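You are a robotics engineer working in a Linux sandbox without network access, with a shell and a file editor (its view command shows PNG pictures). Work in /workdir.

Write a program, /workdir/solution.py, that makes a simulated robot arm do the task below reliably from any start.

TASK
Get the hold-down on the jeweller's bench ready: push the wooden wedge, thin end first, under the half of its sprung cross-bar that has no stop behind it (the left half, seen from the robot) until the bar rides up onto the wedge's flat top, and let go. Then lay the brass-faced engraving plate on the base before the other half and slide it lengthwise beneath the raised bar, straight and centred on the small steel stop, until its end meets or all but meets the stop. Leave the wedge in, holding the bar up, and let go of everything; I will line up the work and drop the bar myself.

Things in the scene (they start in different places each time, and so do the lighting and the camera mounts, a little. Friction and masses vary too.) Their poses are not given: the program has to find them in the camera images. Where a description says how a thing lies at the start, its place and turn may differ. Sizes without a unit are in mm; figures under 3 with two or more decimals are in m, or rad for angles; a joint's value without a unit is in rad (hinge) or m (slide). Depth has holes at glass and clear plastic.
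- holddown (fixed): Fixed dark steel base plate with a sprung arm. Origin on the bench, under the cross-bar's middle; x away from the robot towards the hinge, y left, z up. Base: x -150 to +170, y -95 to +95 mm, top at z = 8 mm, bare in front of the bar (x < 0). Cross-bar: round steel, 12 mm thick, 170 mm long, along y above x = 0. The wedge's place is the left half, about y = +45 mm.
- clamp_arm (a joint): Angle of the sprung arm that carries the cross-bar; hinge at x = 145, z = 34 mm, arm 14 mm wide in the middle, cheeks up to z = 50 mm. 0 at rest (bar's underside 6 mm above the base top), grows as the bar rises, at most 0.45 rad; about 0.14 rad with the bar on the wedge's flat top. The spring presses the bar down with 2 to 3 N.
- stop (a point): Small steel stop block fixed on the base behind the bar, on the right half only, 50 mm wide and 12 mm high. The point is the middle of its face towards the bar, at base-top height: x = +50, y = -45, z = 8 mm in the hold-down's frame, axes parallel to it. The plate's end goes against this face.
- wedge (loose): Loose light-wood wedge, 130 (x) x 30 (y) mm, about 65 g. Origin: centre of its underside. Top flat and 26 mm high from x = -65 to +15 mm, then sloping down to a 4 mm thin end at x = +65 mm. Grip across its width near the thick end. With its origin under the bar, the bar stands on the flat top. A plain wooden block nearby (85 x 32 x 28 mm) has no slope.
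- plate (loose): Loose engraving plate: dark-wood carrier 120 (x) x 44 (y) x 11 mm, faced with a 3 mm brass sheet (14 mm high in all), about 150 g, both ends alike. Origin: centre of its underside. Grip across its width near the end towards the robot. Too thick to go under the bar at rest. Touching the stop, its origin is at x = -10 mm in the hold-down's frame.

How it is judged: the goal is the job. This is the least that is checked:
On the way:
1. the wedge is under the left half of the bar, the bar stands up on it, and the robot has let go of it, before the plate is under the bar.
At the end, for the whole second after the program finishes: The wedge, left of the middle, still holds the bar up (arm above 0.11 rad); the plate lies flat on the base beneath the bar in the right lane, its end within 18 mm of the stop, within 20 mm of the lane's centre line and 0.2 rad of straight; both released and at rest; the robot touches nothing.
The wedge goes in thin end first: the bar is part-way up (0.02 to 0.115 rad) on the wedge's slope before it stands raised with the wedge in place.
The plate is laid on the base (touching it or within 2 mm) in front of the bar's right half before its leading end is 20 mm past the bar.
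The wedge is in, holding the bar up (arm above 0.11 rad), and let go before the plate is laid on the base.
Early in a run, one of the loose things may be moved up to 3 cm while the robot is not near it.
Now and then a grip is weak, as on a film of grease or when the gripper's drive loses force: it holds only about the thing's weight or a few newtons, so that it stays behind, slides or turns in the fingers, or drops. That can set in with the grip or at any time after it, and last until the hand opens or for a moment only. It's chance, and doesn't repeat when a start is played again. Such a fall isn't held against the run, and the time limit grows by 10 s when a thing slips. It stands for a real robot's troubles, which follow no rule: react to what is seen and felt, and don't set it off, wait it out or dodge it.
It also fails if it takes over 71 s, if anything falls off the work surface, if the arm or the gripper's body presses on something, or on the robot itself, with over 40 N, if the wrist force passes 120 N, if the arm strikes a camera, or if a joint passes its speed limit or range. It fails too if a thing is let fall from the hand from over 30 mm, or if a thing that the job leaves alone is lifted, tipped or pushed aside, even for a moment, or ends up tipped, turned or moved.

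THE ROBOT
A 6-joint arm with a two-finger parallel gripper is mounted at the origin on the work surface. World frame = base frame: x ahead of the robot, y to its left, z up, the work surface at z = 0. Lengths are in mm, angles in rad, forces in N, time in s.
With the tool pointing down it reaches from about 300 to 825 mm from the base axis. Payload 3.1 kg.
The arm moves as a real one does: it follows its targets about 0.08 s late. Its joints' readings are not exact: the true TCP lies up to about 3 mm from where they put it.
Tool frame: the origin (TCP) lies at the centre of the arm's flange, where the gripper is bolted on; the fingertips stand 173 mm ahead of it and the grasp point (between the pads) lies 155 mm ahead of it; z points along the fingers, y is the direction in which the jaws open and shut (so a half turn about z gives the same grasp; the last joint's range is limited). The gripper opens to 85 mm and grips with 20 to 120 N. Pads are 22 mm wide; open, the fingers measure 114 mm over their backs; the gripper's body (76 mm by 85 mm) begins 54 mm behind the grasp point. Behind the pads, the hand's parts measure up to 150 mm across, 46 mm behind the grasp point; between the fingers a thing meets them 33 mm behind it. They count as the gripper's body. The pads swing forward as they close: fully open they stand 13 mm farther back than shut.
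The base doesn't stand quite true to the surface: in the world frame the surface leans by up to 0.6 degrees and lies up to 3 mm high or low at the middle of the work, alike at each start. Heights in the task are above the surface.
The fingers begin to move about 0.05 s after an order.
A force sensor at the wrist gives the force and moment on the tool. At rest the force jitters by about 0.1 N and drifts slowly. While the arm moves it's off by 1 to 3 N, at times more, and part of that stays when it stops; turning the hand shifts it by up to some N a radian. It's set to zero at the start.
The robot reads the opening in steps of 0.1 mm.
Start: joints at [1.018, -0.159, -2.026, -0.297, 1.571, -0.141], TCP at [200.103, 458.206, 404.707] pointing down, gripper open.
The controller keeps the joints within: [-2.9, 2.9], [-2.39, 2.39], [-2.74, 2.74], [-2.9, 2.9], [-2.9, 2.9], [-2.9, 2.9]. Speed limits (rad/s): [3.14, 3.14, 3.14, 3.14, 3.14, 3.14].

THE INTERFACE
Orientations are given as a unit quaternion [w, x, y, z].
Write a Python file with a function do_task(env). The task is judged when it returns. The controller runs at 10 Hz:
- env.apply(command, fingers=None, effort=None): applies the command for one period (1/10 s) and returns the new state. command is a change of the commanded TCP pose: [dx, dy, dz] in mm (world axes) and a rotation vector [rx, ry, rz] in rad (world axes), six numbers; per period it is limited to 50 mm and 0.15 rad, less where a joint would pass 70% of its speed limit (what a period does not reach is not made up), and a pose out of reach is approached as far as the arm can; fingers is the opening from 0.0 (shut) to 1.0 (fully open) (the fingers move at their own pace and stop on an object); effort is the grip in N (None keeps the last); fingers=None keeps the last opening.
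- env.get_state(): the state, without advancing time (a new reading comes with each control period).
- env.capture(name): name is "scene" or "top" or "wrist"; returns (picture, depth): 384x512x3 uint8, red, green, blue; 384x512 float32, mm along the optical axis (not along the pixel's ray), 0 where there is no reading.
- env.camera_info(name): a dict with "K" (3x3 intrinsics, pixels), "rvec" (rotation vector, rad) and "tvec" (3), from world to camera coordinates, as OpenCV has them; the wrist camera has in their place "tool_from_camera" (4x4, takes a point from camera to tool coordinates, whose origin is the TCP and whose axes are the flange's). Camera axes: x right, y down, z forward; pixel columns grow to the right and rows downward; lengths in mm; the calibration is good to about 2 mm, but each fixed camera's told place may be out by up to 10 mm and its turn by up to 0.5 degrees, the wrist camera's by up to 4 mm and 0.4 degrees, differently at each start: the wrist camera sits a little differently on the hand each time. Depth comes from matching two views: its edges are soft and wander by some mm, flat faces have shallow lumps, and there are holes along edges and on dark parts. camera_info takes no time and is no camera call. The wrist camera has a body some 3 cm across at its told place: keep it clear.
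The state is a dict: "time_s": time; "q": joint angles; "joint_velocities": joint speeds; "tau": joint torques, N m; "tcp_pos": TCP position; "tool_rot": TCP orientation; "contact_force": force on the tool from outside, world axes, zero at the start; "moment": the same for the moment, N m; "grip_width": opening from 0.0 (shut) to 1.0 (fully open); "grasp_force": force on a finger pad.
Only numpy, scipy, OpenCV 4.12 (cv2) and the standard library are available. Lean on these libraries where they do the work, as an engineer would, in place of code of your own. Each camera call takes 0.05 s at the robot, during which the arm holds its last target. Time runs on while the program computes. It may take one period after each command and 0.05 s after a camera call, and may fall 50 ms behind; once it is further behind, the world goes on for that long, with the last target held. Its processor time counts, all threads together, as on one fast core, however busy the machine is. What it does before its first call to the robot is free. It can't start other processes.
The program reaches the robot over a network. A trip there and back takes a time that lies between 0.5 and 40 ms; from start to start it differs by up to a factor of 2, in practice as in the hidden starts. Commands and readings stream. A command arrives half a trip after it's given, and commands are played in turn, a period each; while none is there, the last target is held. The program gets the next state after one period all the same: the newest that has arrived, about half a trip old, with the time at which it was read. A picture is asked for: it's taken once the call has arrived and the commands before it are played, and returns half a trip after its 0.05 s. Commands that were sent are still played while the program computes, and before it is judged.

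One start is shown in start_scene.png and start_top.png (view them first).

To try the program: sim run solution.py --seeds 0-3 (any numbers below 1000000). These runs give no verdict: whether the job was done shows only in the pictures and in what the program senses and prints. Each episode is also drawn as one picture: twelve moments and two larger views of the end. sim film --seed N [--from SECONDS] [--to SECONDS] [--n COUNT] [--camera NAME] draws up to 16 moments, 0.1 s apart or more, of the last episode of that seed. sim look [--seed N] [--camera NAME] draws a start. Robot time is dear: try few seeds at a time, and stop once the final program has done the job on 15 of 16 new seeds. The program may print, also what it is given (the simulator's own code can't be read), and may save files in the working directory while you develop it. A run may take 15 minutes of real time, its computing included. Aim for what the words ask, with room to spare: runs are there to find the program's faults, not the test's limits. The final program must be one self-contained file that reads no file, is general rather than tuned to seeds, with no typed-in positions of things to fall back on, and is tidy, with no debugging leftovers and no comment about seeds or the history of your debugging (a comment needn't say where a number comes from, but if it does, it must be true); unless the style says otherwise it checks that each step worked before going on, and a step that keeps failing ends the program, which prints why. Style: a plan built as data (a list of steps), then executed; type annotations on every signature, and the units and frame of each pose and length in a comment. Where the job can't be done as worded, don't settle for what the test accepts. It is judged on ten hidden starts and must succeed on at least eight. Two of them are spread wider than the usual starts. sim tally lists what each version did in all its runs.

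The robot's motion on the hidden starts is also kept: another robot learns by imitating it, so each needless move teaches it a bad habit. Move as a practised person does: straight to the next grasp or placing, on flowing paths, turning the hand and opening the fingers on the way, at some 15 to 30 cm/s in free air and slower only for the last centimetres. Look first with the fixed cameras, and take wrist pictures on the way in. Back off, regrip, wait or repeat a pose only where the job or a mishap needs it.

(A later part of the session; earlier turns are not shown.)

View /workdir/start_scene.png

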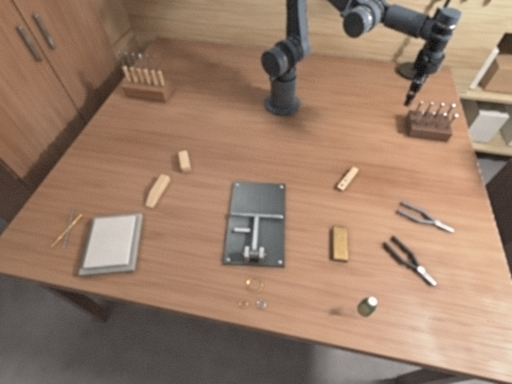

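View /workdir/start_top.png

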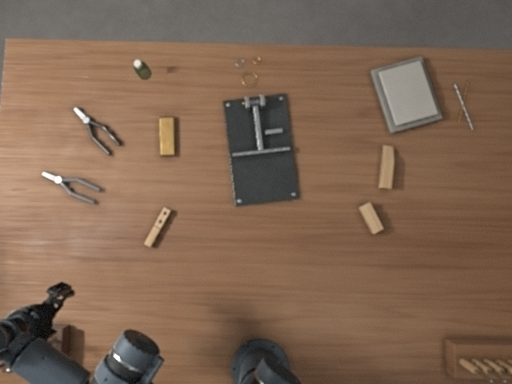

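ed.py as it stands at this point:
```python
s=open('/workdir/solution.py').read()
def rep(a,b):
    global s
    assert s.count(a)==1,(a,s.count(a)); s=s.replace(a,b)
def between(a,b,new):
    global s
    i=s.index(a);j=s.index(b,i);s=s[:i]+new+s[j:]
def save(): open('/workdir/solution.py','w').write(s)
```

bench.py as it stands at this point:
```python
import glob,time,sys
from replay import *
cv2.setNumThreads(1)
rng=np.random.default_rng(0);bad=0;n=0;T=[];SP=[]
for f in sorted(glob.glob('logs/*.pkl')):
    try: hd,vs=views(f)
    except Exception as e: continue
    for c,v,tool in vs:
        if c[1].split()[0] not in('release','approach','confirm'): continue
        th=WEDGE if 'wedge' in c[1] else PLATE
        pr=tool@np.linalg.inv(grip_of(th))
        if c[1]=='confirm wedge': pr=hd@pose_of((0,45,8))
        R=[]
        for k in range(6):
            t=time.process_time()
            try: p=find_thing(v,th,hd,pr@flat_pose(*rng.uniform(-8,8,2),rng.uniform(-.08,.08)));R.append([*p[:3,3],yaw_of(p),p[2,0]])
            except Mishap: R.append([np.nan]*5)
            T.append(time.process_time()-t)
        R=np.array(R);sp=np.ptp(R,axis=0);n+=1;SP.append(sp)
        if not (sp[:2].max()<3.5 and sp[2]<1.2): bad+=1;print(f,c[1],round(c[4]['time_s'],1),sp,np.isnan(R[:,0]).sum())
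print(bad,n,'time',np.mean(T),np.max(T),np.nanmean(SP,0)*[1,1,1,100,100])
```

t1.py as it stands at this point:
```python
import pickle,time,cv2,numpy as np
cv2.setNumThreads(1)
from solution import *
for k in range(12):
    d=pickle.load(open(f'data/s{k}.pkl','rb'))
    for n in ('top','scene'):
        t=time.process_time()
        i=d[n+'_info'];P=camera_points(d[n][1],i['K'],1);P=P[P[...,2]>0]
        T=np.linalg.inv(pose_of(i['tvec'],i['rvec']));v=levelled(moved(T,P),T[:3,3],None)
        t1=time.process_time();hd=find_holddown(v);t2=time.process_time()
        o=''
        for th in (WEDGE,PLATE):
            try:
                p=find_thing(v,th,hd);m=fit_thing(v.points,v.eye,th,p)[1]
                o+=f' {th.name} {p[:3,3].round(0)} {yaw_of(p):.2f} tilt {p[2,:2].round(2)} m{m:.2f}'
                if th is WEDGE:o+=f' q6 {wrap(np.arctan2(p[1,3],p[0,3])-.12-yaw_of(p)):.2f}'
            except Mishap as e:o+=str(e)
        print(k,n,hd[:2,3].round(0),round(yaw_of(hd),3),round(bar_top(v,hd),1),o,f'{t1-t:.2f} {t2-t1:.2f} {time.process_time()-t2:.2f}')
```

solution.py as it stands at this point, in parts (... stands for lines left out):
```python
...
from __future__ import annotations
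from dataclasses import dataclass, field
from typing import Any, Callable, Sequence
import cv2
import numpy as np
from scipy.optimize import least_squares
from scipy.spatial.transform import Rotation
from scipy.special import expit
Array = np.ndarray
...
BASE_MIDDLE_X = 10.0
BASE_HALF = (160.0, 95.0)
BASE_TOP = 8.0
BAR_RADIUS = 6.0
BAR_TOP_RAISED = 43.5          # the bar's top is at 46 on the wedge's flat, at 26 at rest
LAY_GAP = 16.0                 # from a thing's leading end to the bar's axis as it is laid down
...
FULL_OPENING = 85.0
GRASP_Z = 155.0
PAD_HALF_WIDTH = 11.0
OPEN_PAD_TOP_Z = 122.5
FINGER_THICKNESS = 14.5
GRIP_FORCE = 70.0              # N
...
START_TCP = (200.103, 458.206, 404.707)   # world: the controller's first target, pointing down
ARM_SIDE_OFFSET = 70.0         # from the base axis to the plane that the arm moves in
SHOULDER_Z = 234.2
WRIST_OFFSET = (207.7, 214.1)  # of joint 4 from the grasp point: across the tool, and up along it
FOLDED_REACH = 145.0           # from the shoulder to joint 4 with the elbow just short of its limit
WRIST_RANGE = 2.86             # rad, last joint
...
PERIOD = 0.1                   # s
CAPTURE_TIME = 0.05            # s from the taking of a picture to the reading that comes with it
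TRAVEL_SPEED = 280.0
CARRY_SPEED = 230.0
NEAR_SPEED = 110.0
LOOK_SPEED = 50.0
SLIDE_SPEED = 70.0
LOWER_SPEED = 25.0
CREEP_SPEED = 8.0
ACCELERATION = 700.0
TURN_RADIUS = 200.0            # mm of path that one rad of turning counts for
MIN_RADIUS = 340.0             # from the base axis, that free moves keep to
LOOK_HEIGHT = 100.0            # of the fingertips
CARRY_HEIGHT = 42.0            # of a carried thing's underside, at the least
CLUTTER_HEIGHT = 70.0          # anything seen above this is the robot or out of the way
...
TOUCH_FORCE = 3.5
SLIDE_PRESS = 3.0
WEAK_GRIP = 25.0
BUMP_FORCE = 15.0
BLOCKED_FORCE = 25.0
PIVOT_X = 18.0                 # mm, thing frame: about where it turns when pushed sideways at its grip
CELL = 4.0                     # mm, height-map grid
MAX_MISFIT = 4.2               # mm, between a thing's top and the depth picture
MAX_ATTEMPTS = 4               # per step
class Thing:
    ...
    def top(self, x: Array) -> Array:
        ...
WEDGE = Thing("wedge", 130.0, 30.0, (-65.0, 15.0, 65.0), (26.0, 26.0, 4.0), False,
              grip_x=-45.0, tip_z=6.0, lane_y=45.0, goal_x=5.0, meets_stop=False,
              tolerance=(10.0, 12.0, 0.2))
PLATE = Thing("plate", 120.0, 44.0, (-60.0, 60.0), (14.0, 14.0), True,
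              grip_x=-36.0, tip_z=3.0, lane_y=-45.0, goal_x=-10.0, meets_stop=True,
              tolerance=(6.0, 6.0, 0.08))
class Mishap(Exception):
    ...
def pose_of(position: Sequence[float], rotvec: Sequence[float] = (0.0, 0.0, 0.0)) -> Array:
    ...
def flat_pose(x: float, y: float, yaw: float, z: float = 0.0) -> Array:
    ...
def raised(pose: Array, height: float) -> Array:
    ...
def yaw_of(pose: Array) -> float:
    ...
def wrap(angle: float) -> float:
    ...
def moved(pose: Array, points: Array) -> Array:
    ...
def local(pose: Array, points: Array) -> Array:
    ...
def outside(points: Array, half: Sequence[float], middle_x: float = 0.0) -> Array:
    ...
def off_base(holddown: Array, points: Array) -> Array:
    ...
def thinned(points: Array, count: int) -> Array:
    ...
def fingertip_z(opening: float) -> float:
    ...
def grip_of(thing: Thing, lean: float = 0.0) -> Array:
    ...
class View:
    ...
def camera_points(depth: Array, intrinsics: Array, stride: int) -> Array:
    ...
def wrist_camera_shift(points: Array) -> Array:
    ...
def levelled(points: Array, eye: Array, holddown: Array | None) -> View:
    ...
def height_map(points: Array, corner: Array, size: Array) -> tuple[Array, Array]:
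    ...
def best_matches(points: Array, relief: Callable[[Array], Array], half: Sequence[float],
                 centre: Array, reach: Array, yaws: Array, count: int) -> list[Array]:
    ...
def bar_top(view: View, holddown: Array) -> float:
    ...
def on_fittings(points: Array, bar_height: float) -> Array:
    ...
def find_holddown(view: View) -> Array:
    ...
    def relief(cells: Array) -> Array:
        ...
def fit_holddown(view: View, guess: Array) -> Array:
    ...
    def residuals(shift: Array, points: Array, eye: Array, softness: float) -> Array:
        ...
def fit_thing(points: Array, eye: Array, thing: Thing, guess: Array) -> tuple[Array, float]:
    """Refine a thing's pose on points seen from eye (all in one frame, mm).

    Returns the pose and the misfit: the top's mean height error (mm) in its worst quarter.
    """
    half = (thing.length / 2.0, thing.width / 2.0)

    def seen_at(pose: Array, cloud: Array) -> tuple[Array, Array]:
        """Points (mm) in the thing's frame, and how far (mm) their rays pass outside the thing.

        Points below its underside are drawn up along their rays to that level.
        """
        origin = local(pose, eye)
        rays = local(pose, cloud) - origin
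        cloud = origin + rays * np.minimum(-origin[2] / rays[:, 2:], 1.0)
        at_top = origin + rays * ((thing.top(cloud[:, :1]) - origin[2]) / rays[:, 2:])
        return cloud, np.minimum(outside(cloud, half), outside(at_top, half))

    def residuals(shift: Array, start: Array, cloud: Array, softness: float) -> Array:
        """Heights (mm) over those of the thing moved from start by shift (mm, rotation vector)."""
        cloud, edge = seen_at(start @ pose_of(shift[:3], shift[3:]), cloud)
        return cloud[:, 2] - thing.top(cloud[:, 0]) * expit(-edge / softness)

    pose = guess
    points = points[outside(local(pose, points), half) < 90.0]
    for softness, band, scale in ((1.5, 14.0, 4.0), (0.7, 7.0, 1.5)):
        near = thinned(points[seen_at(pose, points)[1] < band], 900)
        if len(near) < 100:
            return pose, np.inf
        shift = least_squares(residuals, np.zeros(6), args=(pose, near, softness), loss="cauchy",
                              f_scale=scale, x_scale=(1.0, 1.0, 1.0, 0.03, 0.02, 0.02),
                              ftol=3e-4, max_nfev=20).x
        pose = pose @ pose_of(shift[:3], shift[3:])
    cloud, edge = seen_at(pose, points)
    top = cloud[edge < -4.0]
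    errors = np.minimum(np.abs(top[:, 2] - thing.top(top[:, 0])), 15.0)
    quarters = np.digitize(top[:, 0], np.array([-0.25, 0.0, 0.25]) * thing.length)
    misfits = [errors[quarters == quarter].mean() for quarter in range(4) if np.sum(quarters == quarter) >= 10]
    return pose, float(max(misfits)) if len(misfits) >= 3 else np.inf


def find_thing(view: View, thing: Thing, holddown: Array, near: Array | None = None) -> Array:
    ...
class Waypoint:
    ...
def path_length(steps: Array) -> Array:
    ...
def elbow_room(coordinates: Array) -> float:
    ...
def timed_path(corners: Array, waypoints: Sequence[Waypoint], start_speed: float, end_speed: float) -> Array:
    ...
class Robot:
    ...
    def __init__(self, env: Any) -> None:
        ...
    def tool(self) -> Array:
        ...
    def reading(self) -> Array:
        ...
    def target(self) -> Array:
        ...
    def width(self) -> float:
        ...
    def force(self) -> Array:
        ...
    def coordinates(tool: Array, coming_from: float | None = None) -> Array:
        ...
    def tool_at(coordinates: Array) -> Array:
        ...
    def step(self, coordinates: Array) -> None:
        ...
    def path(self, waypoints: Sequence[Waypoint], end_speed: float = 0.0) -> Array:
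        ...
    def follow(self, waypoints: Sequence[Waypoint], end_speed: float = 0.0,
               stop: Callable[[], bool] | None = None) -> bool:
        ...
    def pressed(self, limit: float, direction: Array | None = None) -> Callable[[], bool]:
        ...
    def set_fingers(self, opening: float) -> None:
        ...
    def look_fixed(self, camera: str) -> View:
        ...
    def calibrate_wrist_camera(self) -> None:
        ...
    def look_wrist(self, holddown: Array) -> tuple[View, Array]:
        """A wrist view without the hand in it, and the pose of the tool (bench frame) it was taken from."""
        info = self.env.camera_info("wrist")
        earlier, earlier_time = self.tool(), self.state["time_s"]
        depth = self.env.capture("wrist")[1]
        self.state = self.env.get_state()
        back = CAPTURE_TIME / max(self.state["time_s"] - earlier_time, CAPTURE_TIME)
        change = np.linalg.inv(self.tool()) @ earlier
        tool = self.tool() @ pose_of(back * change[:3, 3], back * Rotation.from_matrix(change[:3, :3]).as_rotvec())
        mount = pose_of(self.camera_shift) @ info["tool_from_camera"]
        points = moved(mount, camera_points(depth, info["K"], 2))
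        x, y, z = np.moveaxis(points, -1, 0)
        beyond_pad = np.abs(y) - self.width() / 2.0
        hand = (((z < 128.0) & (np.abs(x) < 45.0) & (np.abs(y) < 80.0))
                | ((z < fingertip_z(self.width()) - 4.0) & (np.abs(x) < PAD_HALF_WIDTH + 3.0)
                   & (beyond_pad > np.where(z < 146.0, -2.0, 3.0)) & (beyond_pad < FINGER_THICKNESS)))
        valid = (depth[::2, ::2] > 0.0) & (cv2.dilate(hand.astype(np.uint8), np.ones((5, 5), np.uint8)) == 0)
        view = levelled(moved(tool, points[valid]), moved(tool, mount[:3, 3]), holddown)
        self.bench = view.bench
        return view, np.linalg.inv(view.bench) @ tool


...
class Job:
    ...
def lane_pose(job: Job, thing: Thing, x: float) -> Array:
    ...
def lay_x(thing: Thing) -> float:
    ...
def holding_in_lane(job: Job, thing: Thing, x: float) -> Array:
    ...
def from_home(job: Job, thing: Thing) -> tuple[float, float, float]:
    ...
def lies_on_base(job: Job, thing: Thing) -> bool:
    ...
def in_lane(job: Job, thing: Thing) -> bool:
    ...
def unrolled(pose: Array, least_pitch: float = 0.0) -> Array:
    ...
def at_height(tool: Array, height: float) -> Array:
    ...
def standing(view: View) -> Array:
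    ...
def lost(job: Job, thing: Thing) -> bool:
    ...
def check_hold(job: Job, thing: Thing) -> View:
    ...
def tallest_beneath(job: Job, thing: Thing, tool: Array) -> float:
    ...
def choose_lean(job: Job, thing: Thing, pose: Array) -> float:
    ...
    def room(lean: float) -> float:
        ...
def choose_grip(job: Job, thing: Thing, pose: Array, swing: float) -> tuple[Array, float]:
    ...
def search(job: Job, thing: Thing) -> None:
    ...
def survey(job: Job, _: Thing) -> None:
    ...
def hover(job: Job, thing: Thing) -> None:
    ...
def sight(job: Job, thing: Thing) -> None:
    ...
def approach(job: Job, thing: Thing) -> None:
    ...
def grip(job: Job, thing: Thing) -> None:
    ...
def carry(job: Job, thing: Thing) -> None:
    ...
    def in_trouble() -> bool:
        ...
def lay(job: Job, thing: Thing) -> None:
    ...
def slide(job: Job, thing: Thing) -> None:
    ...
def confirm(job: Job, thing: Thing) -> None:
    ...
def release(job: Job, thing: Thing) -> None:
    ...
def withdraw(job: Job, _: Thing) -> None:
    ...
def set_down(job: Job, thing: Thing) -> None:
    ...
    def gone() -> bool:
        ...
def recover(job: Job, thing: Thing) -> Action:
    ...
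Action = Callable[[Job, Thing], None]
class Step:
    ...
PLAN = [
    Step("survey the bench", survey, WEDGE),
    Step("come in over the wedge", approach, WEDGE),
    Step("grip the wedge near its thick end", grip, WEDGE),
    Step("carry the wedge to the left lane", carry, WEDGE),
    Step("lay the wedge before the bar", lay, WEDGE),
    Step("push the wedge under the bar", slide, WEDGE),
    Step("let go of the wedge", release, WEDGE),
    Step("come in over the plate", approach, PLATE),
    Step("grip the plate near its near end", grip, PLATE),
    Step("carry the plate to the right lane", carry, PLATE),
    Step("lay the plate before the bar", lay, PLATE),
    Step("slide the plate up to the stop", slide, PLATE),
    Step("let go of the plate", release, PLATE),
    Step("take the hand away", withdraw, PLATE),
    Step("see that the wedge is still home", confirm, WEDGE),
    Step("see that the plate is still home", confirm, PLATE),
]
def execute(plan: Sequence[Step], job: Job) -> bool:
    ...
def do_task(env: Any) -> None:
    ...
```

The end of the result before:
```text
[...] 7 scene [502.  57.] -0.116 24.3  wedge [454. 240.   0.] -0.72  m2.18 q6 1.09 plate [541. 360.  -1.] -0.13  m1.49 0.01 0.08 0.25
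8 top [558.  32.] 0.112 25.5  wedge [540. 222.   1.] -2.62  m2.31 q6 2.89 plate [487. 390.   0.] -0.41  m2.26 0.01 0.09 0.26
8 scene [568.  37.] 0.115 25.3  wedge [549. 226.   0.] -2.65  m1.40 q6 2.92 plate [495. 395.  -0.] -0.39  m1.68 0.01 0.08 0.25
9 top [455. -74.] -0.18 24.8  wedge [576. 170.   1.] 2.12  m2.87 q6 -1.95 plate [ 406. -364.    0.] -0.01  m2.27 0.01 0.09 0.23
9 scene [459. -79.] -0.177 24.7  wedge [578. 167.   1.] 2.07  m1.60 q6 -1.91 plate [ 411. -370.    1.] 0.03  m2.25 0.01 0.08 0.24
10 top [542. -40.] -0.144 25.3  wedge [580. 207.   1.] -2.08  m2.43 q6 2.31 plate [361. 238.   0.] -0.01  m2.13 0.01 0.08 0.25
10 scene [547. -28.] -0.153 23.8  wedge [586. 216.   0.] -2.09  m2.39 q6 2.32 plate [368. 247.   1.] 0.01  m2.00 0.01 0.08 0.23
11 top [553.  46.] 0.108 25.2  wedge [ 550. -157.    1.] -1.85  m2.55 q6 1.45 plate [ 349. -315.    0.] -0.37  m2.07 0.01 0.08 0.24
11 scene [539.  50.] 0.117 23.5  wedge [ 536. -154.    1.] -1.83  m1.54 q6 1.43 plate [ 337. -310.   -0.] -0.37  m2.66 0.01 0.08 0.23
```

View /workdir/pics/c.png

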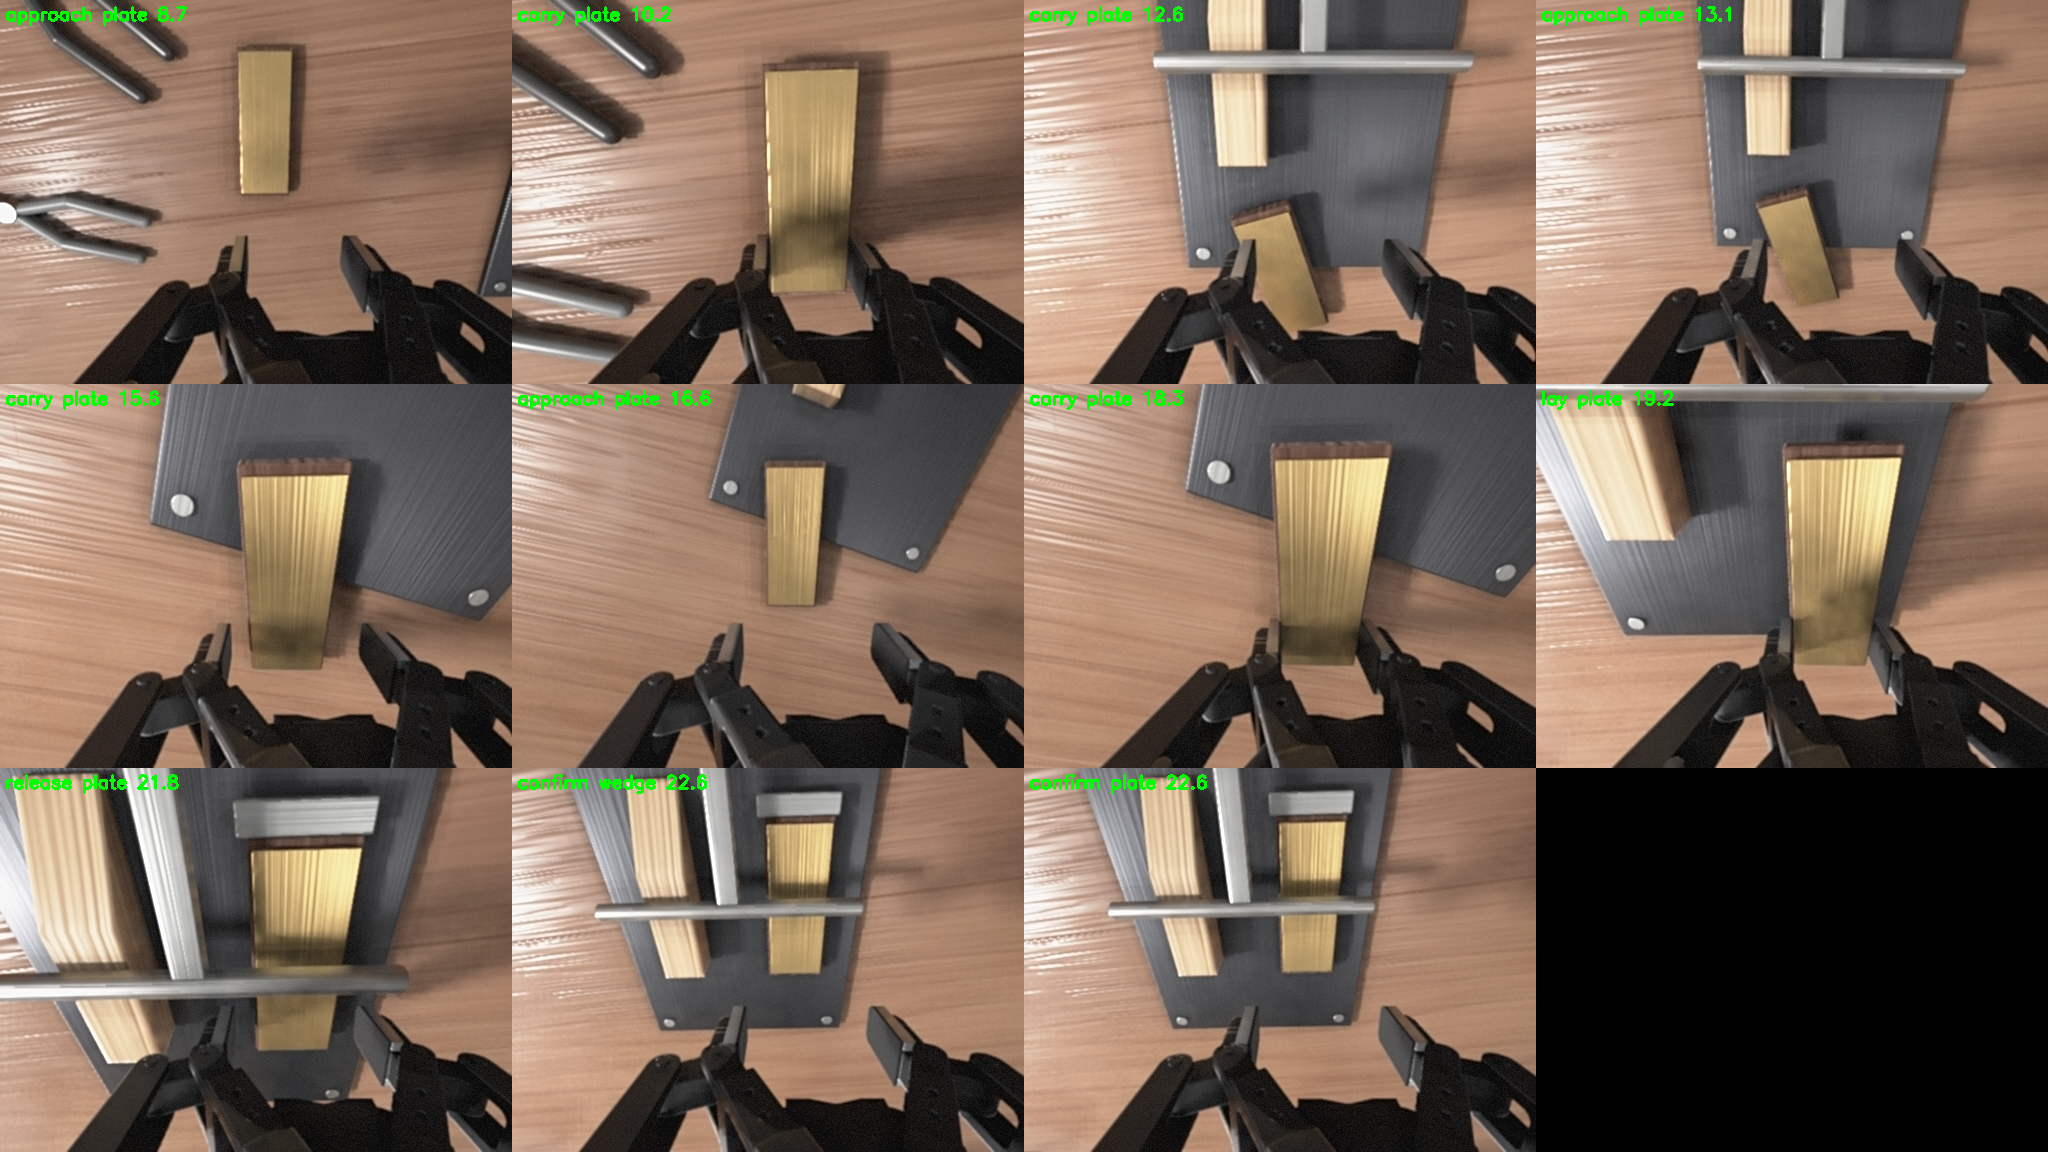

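```bash
cd /workdir; export OMP_NUM_THREADS=1 OPENBLAS_NUM_THREADS=1; python3 - <<'E'
from ed import *
between("    def residuals(shift: Array, start","    cloud, edge = seen_at(pose, points)\n    top",'''    def residuals(values: Array, axes: Array, start: Array, cloud: Array, softness: float) -> Array:
        """Heights (mm) over those of the thing moved from start by values along its free axes."""
        cloud, edge = seen_at(start @ pose_of(*np.split(values @ axes, 2)), cloud)
        return cloud[:, 2] - thing.top(cloud[:, 0]) * expit(-edge / softness)

    # Each pass: free axes (rows of mm and rad), half-width of the strip used, band around the
    # outline, softness of the outline and error at which a point counts as stray (all mm).
    # The last pass leaves out the sides, whose soft edges would drag a wedge along its slope.
    every_axis = np.diag([1.0, 1.0, 1.0, 0.03, 0.02, 0.02])
    passes = ((every_axis, np.inf, 14.0, 1.5, 4.0),
              (every_axis, np.inf, 7.0, 0.7, 1.5),
              (every_axis[::2], half[1] - 5.0, 7.0, 0.7, 1.5))
    pose = guess
    points = points[outside(local(pose, points), half) < 90.0]
    for axes, strip, band, softness, stray in passes:
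        cloud, edge = seen_at(pose, points)
        near = thinned(points[(edge < band) & (np.abs(cloud[:, 1]) < strip)], 900)
        if len(near) < 60:
            return pose, np.inf
        fit = least_squares(residuals, np.zeros(len(axes)), args=(axes, pose, near, softness),
                            loss="cauchy", f_scale=stray, ftol=5e-4, max_nfev=12)
        pose = pose @ pose_of(*np.split(fit.x @ axes, 2))
''')
between("        beyond_pad = np.abs(y)","        valid = ",'''        beyond_pad = np.abs(y) - self.width() / 2.0
        bare_pad = (z < 146.0) | (self.opening > 0.0)       # not against a held thing
        body = (z < 128.0) & (np.abs(x) < 45.0) & (np.abs(y) < 80.0)
        hand = body | ((z < fingertip_z(self.width()) - 2.0) & (np.abs(x) < PAD_HALF_WIDTH + 3.0)
                       & (beyond_pad > np.where(bare_pad, -2.0, 3.0)) & (beyond_pad < FINGER_THICKNESS))
''')
save()
E
python3 bench.py;  python3 t1.py | cut -c1-180 | sed 's/tilt \[[^]]*\]//g' | grep -c "wedge \[.*plate \["; python3 t1.py | grep -o "m[0-9.]* " | sort | tail -3; cat solution.py
```

```text
logs/507_47.pkl approach plate 13.1 [nan nan nan nan nan] 1
1 119 time 0.038770416267507095 0.06286197599999976 [0.17 0.32 0.05 0.9  0.13]
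24
m2.57 
m2.69 
m3.59 
"""Prop the hold-down's bar up with the wedge, then slide the plate under it to the stop.

Units are mm, rad, N and s throughout. Frames:
  world      the robot's base frame, as its joint readings give it
  bench      x and y as in the world frame, z the height above the measured work surface
  hold-down  origin on the bench under the bar's middle, x towards the hinge, y left, z up
  thing      origin in the middle of its underside, x along it (to the wedge's thin end), z up
  tool       origin on the flange, z along the fingers, y across the jaws, camera on the +x side
A pose is a 4x4 matrix that takes points from a body's frame to the frame named beside it.
"""
from __future__ import annotations

from dataclasses import dataclass, field
from typing import Any, Callable, Sequence

import cv2
import numpy as np
from scipy.optimize import least_squares
from scipy.spatial.transform import Rotation
from scipy.special import expit

Array = np.ndarray

# The hold-down (mm, hold-down frame).
BASE_MIDDLE_X = 10.0
BASE_HALF = (160.0, 95.0)
BASE_TOP = 8.0
BAR_RADIUS = 6.0
BAR_TOP_RAISED = 43.5          # the bar's top is at 46 on the wedge's flat, at 26 at rest
LAY_GAP = 16.0                 # from a thing's leading end to the bar's axis as it is laid down

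# The hand (mm, tool frame).
FULL_OPENING = 85.0
GRASP_Z = 155.0
PAD_HALF_WIDTH = 11.0
OPEN_PAD_TOP_Z = 122.5
FINGER_THICKNESS = 14.5
GRIP_FORCE = 70.0              # N

# The arm (mm); its lengths were fitted to joint readings.
START_TCP = (200.103, 458.206, 404.707)   # world: the controller's first target, pointing down
ARM_SIDE_OFFSET = 70.0         # from the base axis to the plane that the arm moves in
SHOULDER_Z = 234.2
WRIST_OFFSET = (207.7, 214.1)  # of joint 4 from the grasp point: across the tool, and up along it
FOLDED_REACH = 145.0           # from the shoulder to joint 4 with the elbow just short of its limit
WRIST_RANGE = 2.86             # rad, last joint

# Motion (mm/s, mm/s^2; heights in mm, bench frame).
PERIOD = 0.1                   # s
CAPTURE_TIME = 0.05            # s from the taking of a picture to the reading that comes with it
TRAVEL_SPEED = 280.0
CARRY_SPEED = 230.0
NEAR_SPEED = 110.0
LOOK_SPEED = 50.0
SLIDE_SPEED = 70.0
LOWER_SPEED = 25.0
CREEP_SPEED = 8.0
ACCELERATION = 700.0
TURN_RADIUS = 200.0            # mm of path that one rad of turning counts for
MIN_RADIUS = 340.0             # from the base axis, that free moves keep to
LOOK_HEIGHT = 100.0            # of the fingertips
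CARRY_HEIGHT = 42.0            # of a carried thing's underside, at the least
CLUTTER_HEIGHT = 70.0          # anything seen above this is the robot or out of the way

# Forces (N).
TOUCH_FORCE = 3.5
SLIDE_PRESS = 3.0
WEAK_GRIP = 25.0
BUMP_FORCE = 15.0
BLOCKED_FORCE = 25.0

PIVOT_X = 18.0                 # mm, thing frame: about where it turns when pushed sideways at its grip
CELL = 4.0                     # mm, height-map grid
MAX_MISFIT = 4.2               # mm, between a thing's top and the depth picture
MAX_ATTEMPTS = 4               # per step


@dataclass(frozen=True)
class Thing:
    """A loose thing and where it has to go."""
    name: str
    length: float                      # mm
    width: float                       # mm
    profile_x: tuple[float, ...]       # mm, thing frame: corners of its top's outline ...
    profile_z: tuple[float, ...]       # ... and the heights there
    ends_alike: bool
    grip_x: float                      # mm, thing frame: middle of the pads
    tip_z: float                       # mm, thing frame: height of the fingertips
    lane_y: float                      # mm, hold-down frame
    goal_x: float                      # mm, hold-down frame: its origin when it is home
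    meets_stop: bool
    tolerance: tuple[float, float, float]   # when home: mm along, mm across, rad of turn

    def top(self, x: Array) -> Array:
        """Height of the top (mm) at x (mm), thing frame."""
        return np.interp(x, self.profile_x, self.profile_z)


WEDGE = Thing("wedge", 130.0, 30.0, (-65.0, 15.0, 65.0), (26.0, 26.0, 4.0), False,
              grip_x=-45.0, tip_z=6.0, lane_y=45.0, goal_x=5.0, meets_stop=False,
              tolerance=(10.0, 12.0, 0.2))
PLATE = Thing("plate", 120.0, 44.0, (-60.0, 60.0), (14.0, 14.0), True,
              grip_x=-36.0, tip_z=3.0, lane_y=-45.0, goal_x=-10.0, meets_stop=True,
              tolerance=(6.0, 6.0, 0.08))


class Mishap(Exception):
    """A step did not work; the message says why."""


# ---------------------------------------------------------------- geometry

def pose_of(position: Sequence[float], rotvec: Sequence[float] = (0.0, 0.0, 0.0)) -> Array:
    """Pose from a position (mm) and a rotation vector (rad)."""
    pose = np.eye(4)
    pose[:3, :3] = cv2.Rodrigues(np.array(rotvec, dtype=float))[0]
    pose[:3, 3] = position
    return pose


def flat_pose(x: float, y: float, yaw: float, z: float = 0.0) -> Array:
    """Level pose at x, y, z (mm), turned by yaw (rad)."""
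    return pose_of((x, y, z), (0.0, 0.0, yaw))


def raised(pose: Array, height: float) -> Array:
    """The pose moved up by height (mm) in its parent frame."""
    return pose_of((0.0, 0.0, height)) @ pose


def yaw_of(pose: Array) -> float:
    """Heading (rad) of the pose's x axis."""
    return float(np.arctan2(pose[1, 0], pose[0, 0]))


def wrap(angle: float) -> float:
    """The angle (rad) brought within half a turn of zero."""
    return (angle + np.pi) % (2.0 * np.pi) - np.pi


def moved(pose: Array, points: Array) -> Array:
    """Points (mm) taken from the pose's own frame to its parent frame."""
    return points @ pose[:3, :3].T + pose[:3, 3]


def local(pose: Array, points: Array) -> Array:
    """Points (mm) taken from the pose's parent frame to its own frame."""
    return (points - pose[:3, 3]) @ pose[:3, :3]


def outside(points: Array, half: Sequence[float], middle_x: float = 0.0) -> Array:
    """How far (mm) points lie outside a rectangle in their frame's x-y plane; negative inside."""
    return np.maximum(np.abs(points[..., 0] - middle_x) - half[0], np.abs(points[..., 1]) - half[1])


def off_base(holddown: Array, points: Array) -> Array:
    """How far (mm) points lie outside the base of a hold-down whose pose is given in their frame."""
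    return outside(local(holddown, points), BASE_HALF, BASE_MIDDLE_X)


def thinned(points: Array, count: int) -> Array:
    """At most count of the points, evenly picked."""
    return points if len(points) <= count else points[np.linspace(0, len(points) - 1, count, dtype=int)]


def fingertip_z(opening: float) -> float:
    """The fingertips' z (mm, tool frame) at an opening (mm)."""
    return 173.0 - 13.0 * (opening / FULL_OPENING) ** 2.5


def grip_of(thing: Thing, lean: float = 0.0) -> Array:
    """Pose of the tool in the thing's frame when it holds the thing, leaning (rad) to its far end."""
    tips = pose_of((thing.grip_x, 0.0, thing.tip_z + PAD_HALF_WIDTH * abs(np.sin(lean))), (0.0, lean, 0.0))
    return tips @ pose_of((0.0, 0.0, fingertip_z(thing.width)), (np.pi, 0.0, 0.0))


# ---------------------------------------------------------------- seeing

@dataclass(frozen=True)
class View:
    """One depth picture."""
    points: Array      # mm, bench frame
    eye: Array         # mm, bench frame: the camera's centre
    bench: Array       # pose of the bench frame in the world, as this picture has it


def camera_points(depth: Array, intrinsics: Array, stride: int) -> Array:
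    """An image of points (mm, camera frame) from every stride-th pixel; z is 0 in the holes."""
    rows, columns = np.mgrid[0:depth.shape[0]:stride, 0:depth.shape[1]:stride]
    z = depth[::stride, ::stride]
    return np.dstack([(columns - intrinsics[0, 2]) / intrinsics[0, 0] * z,
                      (rows - intrinsics[1, 2]) / intrinsics[1, 1] * z, z])


def wrist_camera_shift(points: Array) -> Array:
    """Correction (mm, tool frame) to the wrist camera's told place, from its view of the open pads."""
    x, y, z = points.T
    pads = points[(np.abs(x) < 18.0) & (np.abs(np.abs(y) - 44.0) < 9.0) & (z > 130.0) & (z < 152.0)]
    front = np.percentile(pads[:, 0], 85)
    faces = pads[np.abs(pads[:, 0] - front + 10.5) < 7.5, 1]
    middle = (np.median(faces[faces > 0]) + np.median(faces[faces < 0])) / 2.0
    on_face = (np.abs(x - front + 10.0) < 8.0) & (np.abs(np.abs(y - middle) - 43.0) < 2.5)
    top = np.percentile(z[on_face & (z > 114.0) & (z < 150.0)], 8)
    return np.clip([PAD_HALF_WIDTH - 1.0 - front, -middle, OPEN_PAD_TOP_Z - top], -4.0, 4.0)


def levelled(points: Array, eye: Array, holddown: Array | None) -> View:
    """Fit the work surface to points (mm, world) and express them, and the eye, above it."""
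    sample = thinned(points[np.abs(points[:, 2]) < 35.0], 5000)
    if holddown is not None:
        edge = off_base(holddown, sample)
        sample = (sample - np.outer(edge < 0.0, (0.0, 0.0, BASE_TOP)))[np.abs(edge) > 15.0]
    if len(sample) < 200:
        raise Mishap("the work surface is not in view")
    design = np.column_stack([sample[:, :2] - eye[:2], np.ones(len(sample))])
    plane = np.array([0.0, 0.0, np.median(sample[:, 2])])
    for band in (10.0, 6.0, 4.0, 3.0, 2.5):
        near = np.abs(sample[:, 2] - design @ plane) < band
        plane = np.linalg.lstsq(design[near], sample[near, 2], rcond=None)[0]
    bench = pose_of((eye[0], eye[1], plane[2]), (plane[1], -plane[0], 0.0)) @ pose_of((-eye[0], -eye[1], 0.0))
    return View(local(bench, points), local(bench, eye), bench)


def height_map(points: Array, corner: Array, size: Array) -> tuple[Array, Array]:
    """Mean height (mm) per cell from corner (mm) over size (mm), and 1 where it is known; rows run along x."""
    shape = np.ceil(size / CELL).astype(int)
    cells = np.floor((points[:, :2] - corner) / CELL).astype(int)
    inside = np.all((cells >= 0) & (cells < shape), axis=1)
    index = np.ravel_multi_index(cells[inside].T, shape)
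    total, count = (np.bincount(index, weights, shape.prod()).reshape(shape).astype(np.float32)
                    for weights in (points[inside, 2], None))
    return total / np.maximum(count, 1.0), np.minimum(count, 1.0)


def best_matches(points: Array, relief: Callable[[Array], Array], half: Sequence[float],
                 centre: Array, reach: Array, yaws: Array, count: int) -> list[Array]:
    """Level poses (bench frame) within reach (mm) of centre (mm) where a relief fits the points best.

    relief gives the height (mm) at points of the body's frame; it is compared over the
    rectangle of half-sizes half (mm).
    """
    radius = int(np.ceil(np.hypot(*half) / CELL))
    corner = centre - reach - radius * CELL
    heights, known = height_map(points, corner, 2.0 * (reach + radius * CELL) + CELL)
    grid = np.dstack([*np.mgrid[-radius:radius + 1, -radius:radius + 1] * CELL,
                      np.zeros((2 * radius + 1,) * 2)])
    errors = []
    for yaw in yaws:
        cells = local(flat_pose(0.0, 0.0, yaw), grid)
        window = (outside(cells, half) < 0.0).astype(np.float32)
        template = relief(cells).astype(np.float32) * window
        seen = cv2.matchTemplate(known, template ** 2, cv2.TM_CCORR)
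        squares = (cv2.matchTemplate(heights ** 2, window, cv2.TM_CCORR)
                   - 2.0 * cv2.matchTemplate(heights, template, cv2.TM_CCORR) + seen)
        unseen = 1.0 - seen / np.sum(template ** 2)
        errors.append(np.where(unseen < 0.7, squares / np.maximum(seen, 1.0) + 0.1 * unseen, np.inf))
    errors = np.array(errors)
    poses: list[Array] = []
    while len(poses) < count:
        turn, row, column = np.unravel_index(np.argmin(errors), errors.shape)
        if errors[turn, row, column] > 0.7:
            break
        x, y = corner + (np.array([row, column]) + radius + 0.5) * CELL
        poses.append(flat_pose(x, y, yaws[turn]))
        errors[:, max(row - 10, 0):row + 11, max(column - 10, 0):column + 11] = np.inf
    return poses


def bar_top(view: View, holddown: Array) -> float:
    """Height (mm, bench frame) of the cross-bar's top; 0 if the bar is not in view."""
    points = local(holddown, view.points)
    points = points[(outside(points, (BAR_RADIUS, 80.0)) < 0.0) & (np.abs(points[:, 1]) > 12.0)]
    return float(np.percentile(points[:, 2], 85)) if len(points) > 20 else 0.0


def on_fittings(points: Array, bar_height: float) -> Array:
    """Which points (mm, hold-down frame) lie on the bar (its top at bar_height), its arm, the hinge or the stop."""
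    x, y, z = points.T
    return (((np.abs(x) < 11.0) & (np.abs(y) < 92.0) & (np.abs(z - bar_height + 5.0) < 8.0))
            | ((x > 0.0) & (x < 170.0) & (np.abs(y) < np.where(x > 115.0, 45.0, 13.0)))
            | ((x > 49.0) & (x < 72.0) & (np.abs(y - PLATE.lane_y) < 30.0)))


def find_holddown(view: View) -> Array:
    """Search a fixed camera's view for the hold-down; returns its pose (bench frame)."""
    def relief(cells: Array) -> Array:
        """The base with the bar across it, about the base's middle."""
        bar = outside(cells, (BAR_RADIUS, 85.0), -BASE_MIDDLE_X) < 0.0
        return BASE_TOP * (outside(cells, BASE_HALF) < 0.0) + 4.0 * bar

    low = np.minimum(view.points, (np.inf, np.inf, BASE_TOP + 4.0))
    matches = best_matches(low, relief, np.add(BASE_HALF, 16.0), np.array([570.0, 0.0]),
                           np.array([250.0, 350.0]), np.arange(-0.8, 0.81, 0.1), 1)
    if not matches:
        raise Mishap("the hold-down is not in view")
    return fit_holddown(view, matches[0] @ pose_of((-BASE_MIDDLE_X, 0.0, 0.0)))


def fit_holddown(view: View, guess: Array) -> Array:
    """Refine the hold-down's pose (bench frame) on the edges of its base."""
    def residuals(shift: Array, points: Array, eye: Array, softness: float) -> Array:
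        """Heights (mm) over those of the base shifted by x, y (mm) and a turn (rad)."""
        at_top = points + (eye - points) * (BASE_TOP - points[:, 2:]) / (eye[2] - points[:, 2:])
        shifted = flat_pose(*shift)
        edge = np.minimum(off_base(shifted, points), off_base(shifted, at_top))
        return points[:, 2] - BASE_TOP * expit(-edge / softness)

    low = view.points[np.abs(view.points[:, 2] - BASE_TOP / 2.0) < 7.5]
    pose = guess
    for softness, band in ((5.0, 30.0), (1.2, 8.0)):
        points = local(pose, thinned(low[np.abs(off_base(pose, low)) < band], 1500))
        if len(points) < 200:
            raise Mishap("too little of the hold-down's base is in view")
        fit = least_squares(residuals, np.zeros(3), args=(points, local(pose, view.eye), softness),
                            x_scale=(1.0, 1.0, 0.01), loss="soft_l1", f_scale=2.0, ftol=1e-4, max_nfev=12)
        pose = pose @ flat_pose(*fit.x)
    if np.median(np.abs(fit.fun)) > 2.5:
        raise Mishap("the hold-down's base is not where it was seen before")
    return pose
< truncated lines 326-707 >
...g) else [pose, lane_pose(job, thing, lay_x(thing) - 15.0)]

    def room(lean: float) -> float:
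        """Elbow room (mm) at the tighter of the places; more than a little is worth no more."""
        return min(4.0, *(elbow_room(Robot.coordinates(place @ grip_of(thing, lean))) for place in places))

    return max((0.0, 0.06, -0.06, 0.12, -0.12, 0.18, -0.18, 0.24, 0.3), key=room)


def choose_grip(job: Job, thing: Thing, pose: Array, swing: float) -> tuple[Array, float]:
    """The tool's pose (thing frame) and an opening (mm) at which the fingers clear the thing's neighbours.

    pose (bench frame) is where the thing will lie once the fingers have swung it sideways by swing (mm).
    """
    points = job.view.points[job.view.points[:, 2] < CLUTTER_HEIGHT]
    own = outside(local(job.poses[thing.name], points), (thing.length / 2.0, thing.width / 2.0)) < 7.0
    points = local(pose, points[~own])
    options = []
    for gap in (13.0, 6.0):
        opening = min(thing.width + 2.0 * (gap + swing), FULL_OPENING)
        for shift in (0.0, 14.0):
            fingers = (PAD_HALF_WIDTH + 3.0, opening / 2.0 + FINGER_THICKNESS)
            under = points[outside(points, fingers, thing.grip_x + shift) < 0.0, 2]
            rise = np.percentile(under, 93) - thing.tip_z if len(under) > 10 else 0.0
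            options.append((rise + 1.5 if rise > 1.0 else 0.0, -opening, shift))
    rise, opening, shift = min(options)
    rise = min(rise, thing.profile_z[0] - thing.tip_z - 4.5)
    return pose_of((shift, 0.0, rise)) @ grip_of(thing, choose_lean(job, thing, pose)), -opening


def search(job: Job, thing: Thing) -> None:
    """Find the hold-down and a thing anywhere on the bench with the fixed cameras."""
    for camera in ("top", "scene"):
        view = job.robot.look_fixed(camera)
        try:
            job.holddown = find_holddown(view)
            job.poses[thing.name] = find_thing(view, thing, job.holddown)
        except Mishap:
            continue
        return
    raise Mishap(f"no camera sees the hold-down and the {thing.name} lying the right way up")


def survey(job: Job, _: Thing) -> None:
    """Find the hold-down and both things from above."""
    job.robot.calibrate_wrist_camera()
    view = job.robot.look_fixed("top")
    job.clutter = standing(view)
    try:
        job.holddown = find_holddown(view)
        for thing in (WEDGE, PLATE):
            job.poses[thing.name] = find_thing(view, thing, job.holddown)
    except Mishap:
        for thing in (WEDGE, PLATE):
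            search(job, thing)


def hover(job: Job, thing: Thing) -> None:
    """Bring the open hand in an arch to where the wrist camera has the thing in view."""
    robot, pose = job.robot, job.poses[thing.name]
    here = robot.target()
    goal = at_height(flat_pose(pose[0, 3], pose[1, 3], yaw_of(pose)) @ grip_of(thing), LOOK_HEIGHT)
    start, stride = here[:2, 3], goal[:2, 3] - here[:2, 3]
    far = np.linalg.norm(stride) > 100.0
    top = LOOK_HEIGHT + 25.0 * far
    waypoints = []
    if at_height(here, 70.0)[2, 3] > here[2, 3]:
        waypoints.append(Waypoint(at_height(here, top), TRAVEL_SPEED, 70.0))
    if far:
        share = float(np.clip(-(start @ stride) / (stride @ stride), 0.0, 1.0))
        radius = np.linalg.norm(start + share * stride)
        if radius < MIN_RADIUS and 0.15 < share < 0.85:
            ends = Robot.coordinates(waypoints[0].tool if waypoints else here), Robot.coordinates(raised(goal, 25.0))
            middle = ends[0] + share * (ends[1] - ends[0])
            middle[:2] *= (2.0 * MIN_RADIUS - radius) / radius
            waypoints.append(Waypoint(Robot.tool_at(middle), TRAVEL_SPEED, 200.0))
        waypoints.append(Waypoint(at_height(goal, top), TRAVEL_SPEED, 70.0))
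    robot.follow([*waypoints, Waypoint(goal, TRAVEL_SPEED)], NEAR_SPEED * far)


def sight(job: Job, thing: Thing) -> None:
    """Find a thing with the wrist camera near where it is expected, and the hold-down if it is below."""
    job.view, tool = job.robot.look_wrist(job.holddown)
    eye = local(job.holddown, job.view.eye)
    front_edge_in_view = eye[0] + BASE_HALF[0] - BASE_MIDDLE_X < 0.9 * eye[2]
    if off_base(job.holddown, tool[:3, 3]) < 30.0 and front_edge_in_view and tool[:3, 0] @ job.holddown[:3, 0] > 0.8:
        job.holddown = fit_holddown(job.view, job.holddown)
    job.poses[thing.name] = find_thing(job.view, thing, job.holddown, job.poses[thing.name])


def approach(job: Job, thing: Thing) -> None:
    """Come in over the thing and see it from close by; if it is elsewhere, find it and go there."""
    hover(job, thing)
    try:
        sight(job, thing)
    except Mishap:
        try:
            job.poses[thing.name] = find_thing(job.robot.look_wrist(job.holddown)[0], thing, job.holddown)
        except Mishap:
            search(job, thing)
        hover(job, thing)
        sight(job, thing)


def grip(job: Job, thing: Thing) -> None:
    """Come down on the thing and shut the fingers across it.

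    Where the last joint cannot turn far enough, the hand comes down off centre, so that one
    finger swings the thing into line as it shuts.
    """
    robot = job.robot
    pose = unrolled(job.poses[thing.name], 0.035)
    short = wrap(Robot.coordinates(pose @ grip_of(thing), robot.commanded[5])[5] - yaw_of(pose))
    pose = pose @ flat_pose(PIVOT_X, 0.0, short) @ flat_pose(-PIVOT_X, 0.0, 0.0)
    job.grip, robot.opening = choose_grip(job, thing, pose, abs(short) * (PIVOT_X - thing.grip_x))
    job.held = np.linalg.inv(job.grip)
    tool = pose @ job.grip
    clearance = min(45.0, float(np.linalg.norm(tool[:3, 3] - robot.target()[:3, 3])) / 2.0)
    if robot.follow([Waypoint(raised(tool, clearance), CARRY_SPEED, 20.0), Waypoint(tool, NEAR_SPEED)],
                    stop=robot.pressed(BUMP_FORCE)):
        raise Mishap(f"the fingers met something on the way down to the {thing.name}")
    job.free_force = robot.force()[2]
    robot.set_fingers(0.0)
    if lost(job, thing):
        raise Mishap(f"the fingers shut to {robot.width():.0f} mm, which is not the {thing.name}'s width")


def carry(job: Job, thing: Thing) -> None:
    """Lift the thing, see that it has come along, and bring it over its lane in front of the bar."""
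    if in_lane(job, thing):
        return
    robot = job.robot
    start, end = robot.target(), holding_in_lane(job, thing, lay_x(thing))
    job.refuges = [start, end]
    route = np.linspace(Robot.coordinates(start, robot.commanded[5]), Robot.coordinates(end), 15)
    height = max(CARRY_HEIGHT, *(tallest_beneath(job, thing, Robot.tool_at(row)) + 14.0 for row in route))
    bumped = robot.pressed(BLOCKED_FORCE)
    looked = False

    def in_trouble() -> bool:
        """Watch the grip and the force, and look at the thing once as it clears the ground."""
        nonlocal looked
        if robot.state["grasp_force"] < WEAK_GRIP:
            raise Mishap(f"the grip on the {thing.name} has given way")
        if not looked and robot.target()[2, 3] > start[2, 3] + 22.0:
            looked = True
            check_hold(job, thing)
        return bumped()

    lift = max(height - job.poses[thing.name][2, 3], 30.0)
    if robot.follow([Waypoint(raised(start, lift), CARRY_SPEED, 25.0),
                     Waypoint(raised(end, height - BASE_TOP), CARRY_SPEED, 30.0),
                     Waypoint(raised(end, 20.0), NEAR_SPEED)], LOOK_SPEED, in_trouble):
        raise Mishap(f"the {thing.name} ran into something")


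def lay(job: Job, thing: Thing) -> None:
    """Line the carried thing up by sight and lower it until the base is felt."""
    if not job.refuges:
        return
    robot = job.robot
    job.holddown = fit_holddown(check_hold(job, thing), job.holddown)
    tool = holding_in_lane(job, thing, lay_x(thing))
    robot.follow([Waypoint(raised(tool, 7.0), NEAR_SPEED, 5.0), Waypoint(raised(tool, 1.8), LOOK_SPEED)], CREEP_SPEED)
    job.free_force = robot.force()[2]
    touched = robot.follow([Waypoint(raised(tool, -3.5), CREEP_SPEED)], CREEP_SPEED,
                           robot.pressed(TOUCH_FORCE, np.array([0.0, 0.0, 1.0])))
    job.refuges = []
    job.poses[thing.name] = tool @ job.held
    if not touched:
        raise Mishap(f"the base was not felt under the {thing.name}")


def slide(job: Job, thing: Thing) -> None:
    """Slide the thing along its lane under the bar; the plate creeps on until the stop is felt.

    The hand is steered onto the lane by its readings and rides on the base with a light press.
    """
    robot = job.robot
    start = from_home(job, thing)[0] + thing.goal_x
    end = thing.goal_x - 4.5 * thing.meets_stop
    rise = float(np.clip(robot.reading()[2, 3] - holding_in_lane(job, thing, start)[2, 3], -3.0, 4.0))
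    stations = [(start + (end - start) * 0.12, SLIDE_SPEED), (end, SLIDE_SPEED)]
    if thing.meets_stop:
        stations.append((thing.goal_x + 5.0, CREEP_SPEED))
    waypoints = [Waypoint(raised(holding_in_lane(job, thing, x), rise), speed) for x, speed in stations]
    lane = robot.bench @ lane_pose(job, thing, 0.0)
    ahead, left, up = lane[:3, :3].T
    blocked = robot.pressed(BLOCKED_FORCE, -ahead)
    at_stop: Callable[[], bool] | None = None
    astray = sideways = upwards = 0.0          # mm
    for planned in robot.path(waypoints):
        robot.step(planned + np.concatenate([(sideways - 0.5 * astray) * left + upwards * up, np.zeros(3)]))
        job.poses[thing.name] = robot.reading() @ job.held
        if lost(job, thing):
            raise Mishap(f"the {thing.name} has left the fingers")
        if blocked():
            raise Mishap(f"the {thing.name} is blocked")
        if at_stop is not None and at_stop():
            return
        if at_stop is None and thing.meets_stop and from_home(job, thing)[0] > -9.0:
            at_stop = robot.pressed(TOUCH_FORCE, -ahead)
        astray = float(np.clip((Robot.coordinates(robot.tool()) - planned)[:3] @ left, -6.0, 6.0))
        sideways = float(np.clip(sideways - 0.2 * astray, -6.0, 6.0))
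        press = robot.force()[2] - job.free_force
        upwards = float(np.clip(upwards + np.clip(0.03 * (press - SLIDE_PRESS), -0.2, 0.5), -1.5, 2.5))


def confirm(job: Job, thing: Thing) -> None:
    """See that the thing is home and the bar is up."""
    sight(job, thing)
    along, across, turn = from_home(job, thing)
    if not lies_on_base(job, thing) or np.any(np.abs([along, across, turn]) > thing.tolerance):
        raise Mishap(f"the {thing.name} is {along:+.0f} mm along, {across:+.0f} mm across "
                     f"and {turn:+.2f} rad from its place")
    if bar_top(job.view, job.holddown) < BAR_TOP_RAISED:
        raise Mishap("the bar is not up")


def release(job: Job, thing: Thing) -> None:
    """Let go of the thing and see that it is home."""
    job.robot.set_fingers(thing.width + 22.0)
    confirm(job, thing)
    points = standing(job.view)
    job.clutter = np.vstack([job.clutter, thinned(points[off_base(job.holddown, points) < 0.0], 1500)])


def withdraw(job: Job, _: Thing) -> None:
    """Take the hand up and clear of the work."""
    job.robot.follow([Waypoint(at_height(job.robot.target(), LOOK_HEIGHT), CARRY_SPEED)])


def set_down(job: Job, thing: Thing) -> None:
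    """Lower a lifted thing onto free ground, unless it has dropped out of the fingers or does so on the way."""
    robot = job.robot
    here = robot.target()
    if tallest_beneath(job, thing, here) == 0.0:
        job.refuges.append(raised(here, -(here @ job.held)[2, 3]))
    refuge = min(job.refuges, key=lambda tool: np.linalg.norm(tool[:2, 3] - here[:2, 3]))
    landed = robot.pressed(BUMP_FORCE, np.array([0.0, 0.0, 1.0]))

    def gone() -> bool:
        """Whether the fingers have nothing between them."""
        return robot.width() < 8.0 or (robot.state["grasp_force"] < 0.1 and robot.width() < thing.width - 2.5)

    if not gone():
        robot.follow([Waypoint(raised(refuge, here[2, 3] - refuge[2, 3]), NEAR_SPEED, 10.0),
                      Waypoint(refuge, LOWER_SPEED)], stop=lambda: gone() or landed())
    job.poses[thing.name] = robot.reading() @ job.held
    job.refuges = []


def recover(job: Job, thing: Thing) -> Action:
    """After a mishap, set down whatever is held and open the hand; returns the action to go on with."""
    robot = job.robot
    robot.speed = 0.0
    if job.refuges:
        set_down(job, thing)
    if robot.opening == 0.0:
        robot.set_fingers(thing.width + 26.0)
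    try:
        sight(job, thing)
    except Mishap:
        return approach
    offset = np.linalg.inv(robot.target()) @ job.poses[thing.name] @ grip_of(thing)
    between_fingers = np.all(np.abs(offset[:3, 3]) < (60.0, 8.0, 12.0)) and abs(yaw_of(offset)) < 0.35
    return grip if between_fingers else approach


# ---------------------------------------------------------------- the plan

Action = Callable[[Job, Thing], None]


@dataclass(frozen=True)
class Step:
    """One step of the plan; its action raises Mishap if it did not work."""
    what: str
    action: Action
    thing: Thing


PLAN = [
    Step("survey the bench", survey, WEDGE),
    Step("come in over the wedge", approach, WEDGE),
    Step("grip the wedge near its thick end", grip, WEDGE),
    Step("carry the wedge to the left lane", carry, WEDGE),
    Step("lay the wedge before the bar", lay, WEDGE),
    Step("push the wedge under the bar", slide, WEDGE),
    Step("let go of the wedge", release, WEDGE),
    Step("come in over the plate", approach, PLATE),
    Step("grip the plate near its near end", grip, PLATE),
    Step("carry the plate to the right lane", carry, PLATE),
    Step("lay the plate before the bar", lay, PLATE),
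    Step("slide the plate up to the stop", slide, PLATE),
    Step("let go of the plate", release, PLATE),
    Step("take the hand away", withdraw, PLATE),
    Step("see that the wedge is still home", confirm, WEDGE),
    Step("see that the plate is still home", confirm, PLATE),
]


def execute(plan: Sequence[Step], job: Job) -> bool:
    """Run the plan, going back to pick a thing up again after a mishap; returns whether it got through."""
    failures = [0] * len(plan)
    index = 0
    while index < len(plan):
        step = plan[index]
        try:
            step.action(job, step.thing)
            index += 1
        except Mishap as mishap:
            failures[index] += 1
            print(f"{job.robot.state['time_s']:.1f} s: could not {step.what}: {mishap}")
            if failures[index] >= MAX_ATTEMPTS:
                print(f"Giving up: that step has failed {MAX_ATTEMPTS} times.")
                return False
            if step.action is not survey:
                action = recover(job, step.thing)
                index = [(other.action, other.thing) for other in plan].index((action, step.thing))
    return True


def do_task(env: Any) -> None:
    """Get the hold-down ready."""
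    job = Job(Robot(env))
    if execute(PLAN, job):
        print("Done: the wedge holds the bar up and the plate lies at the stop.")
```

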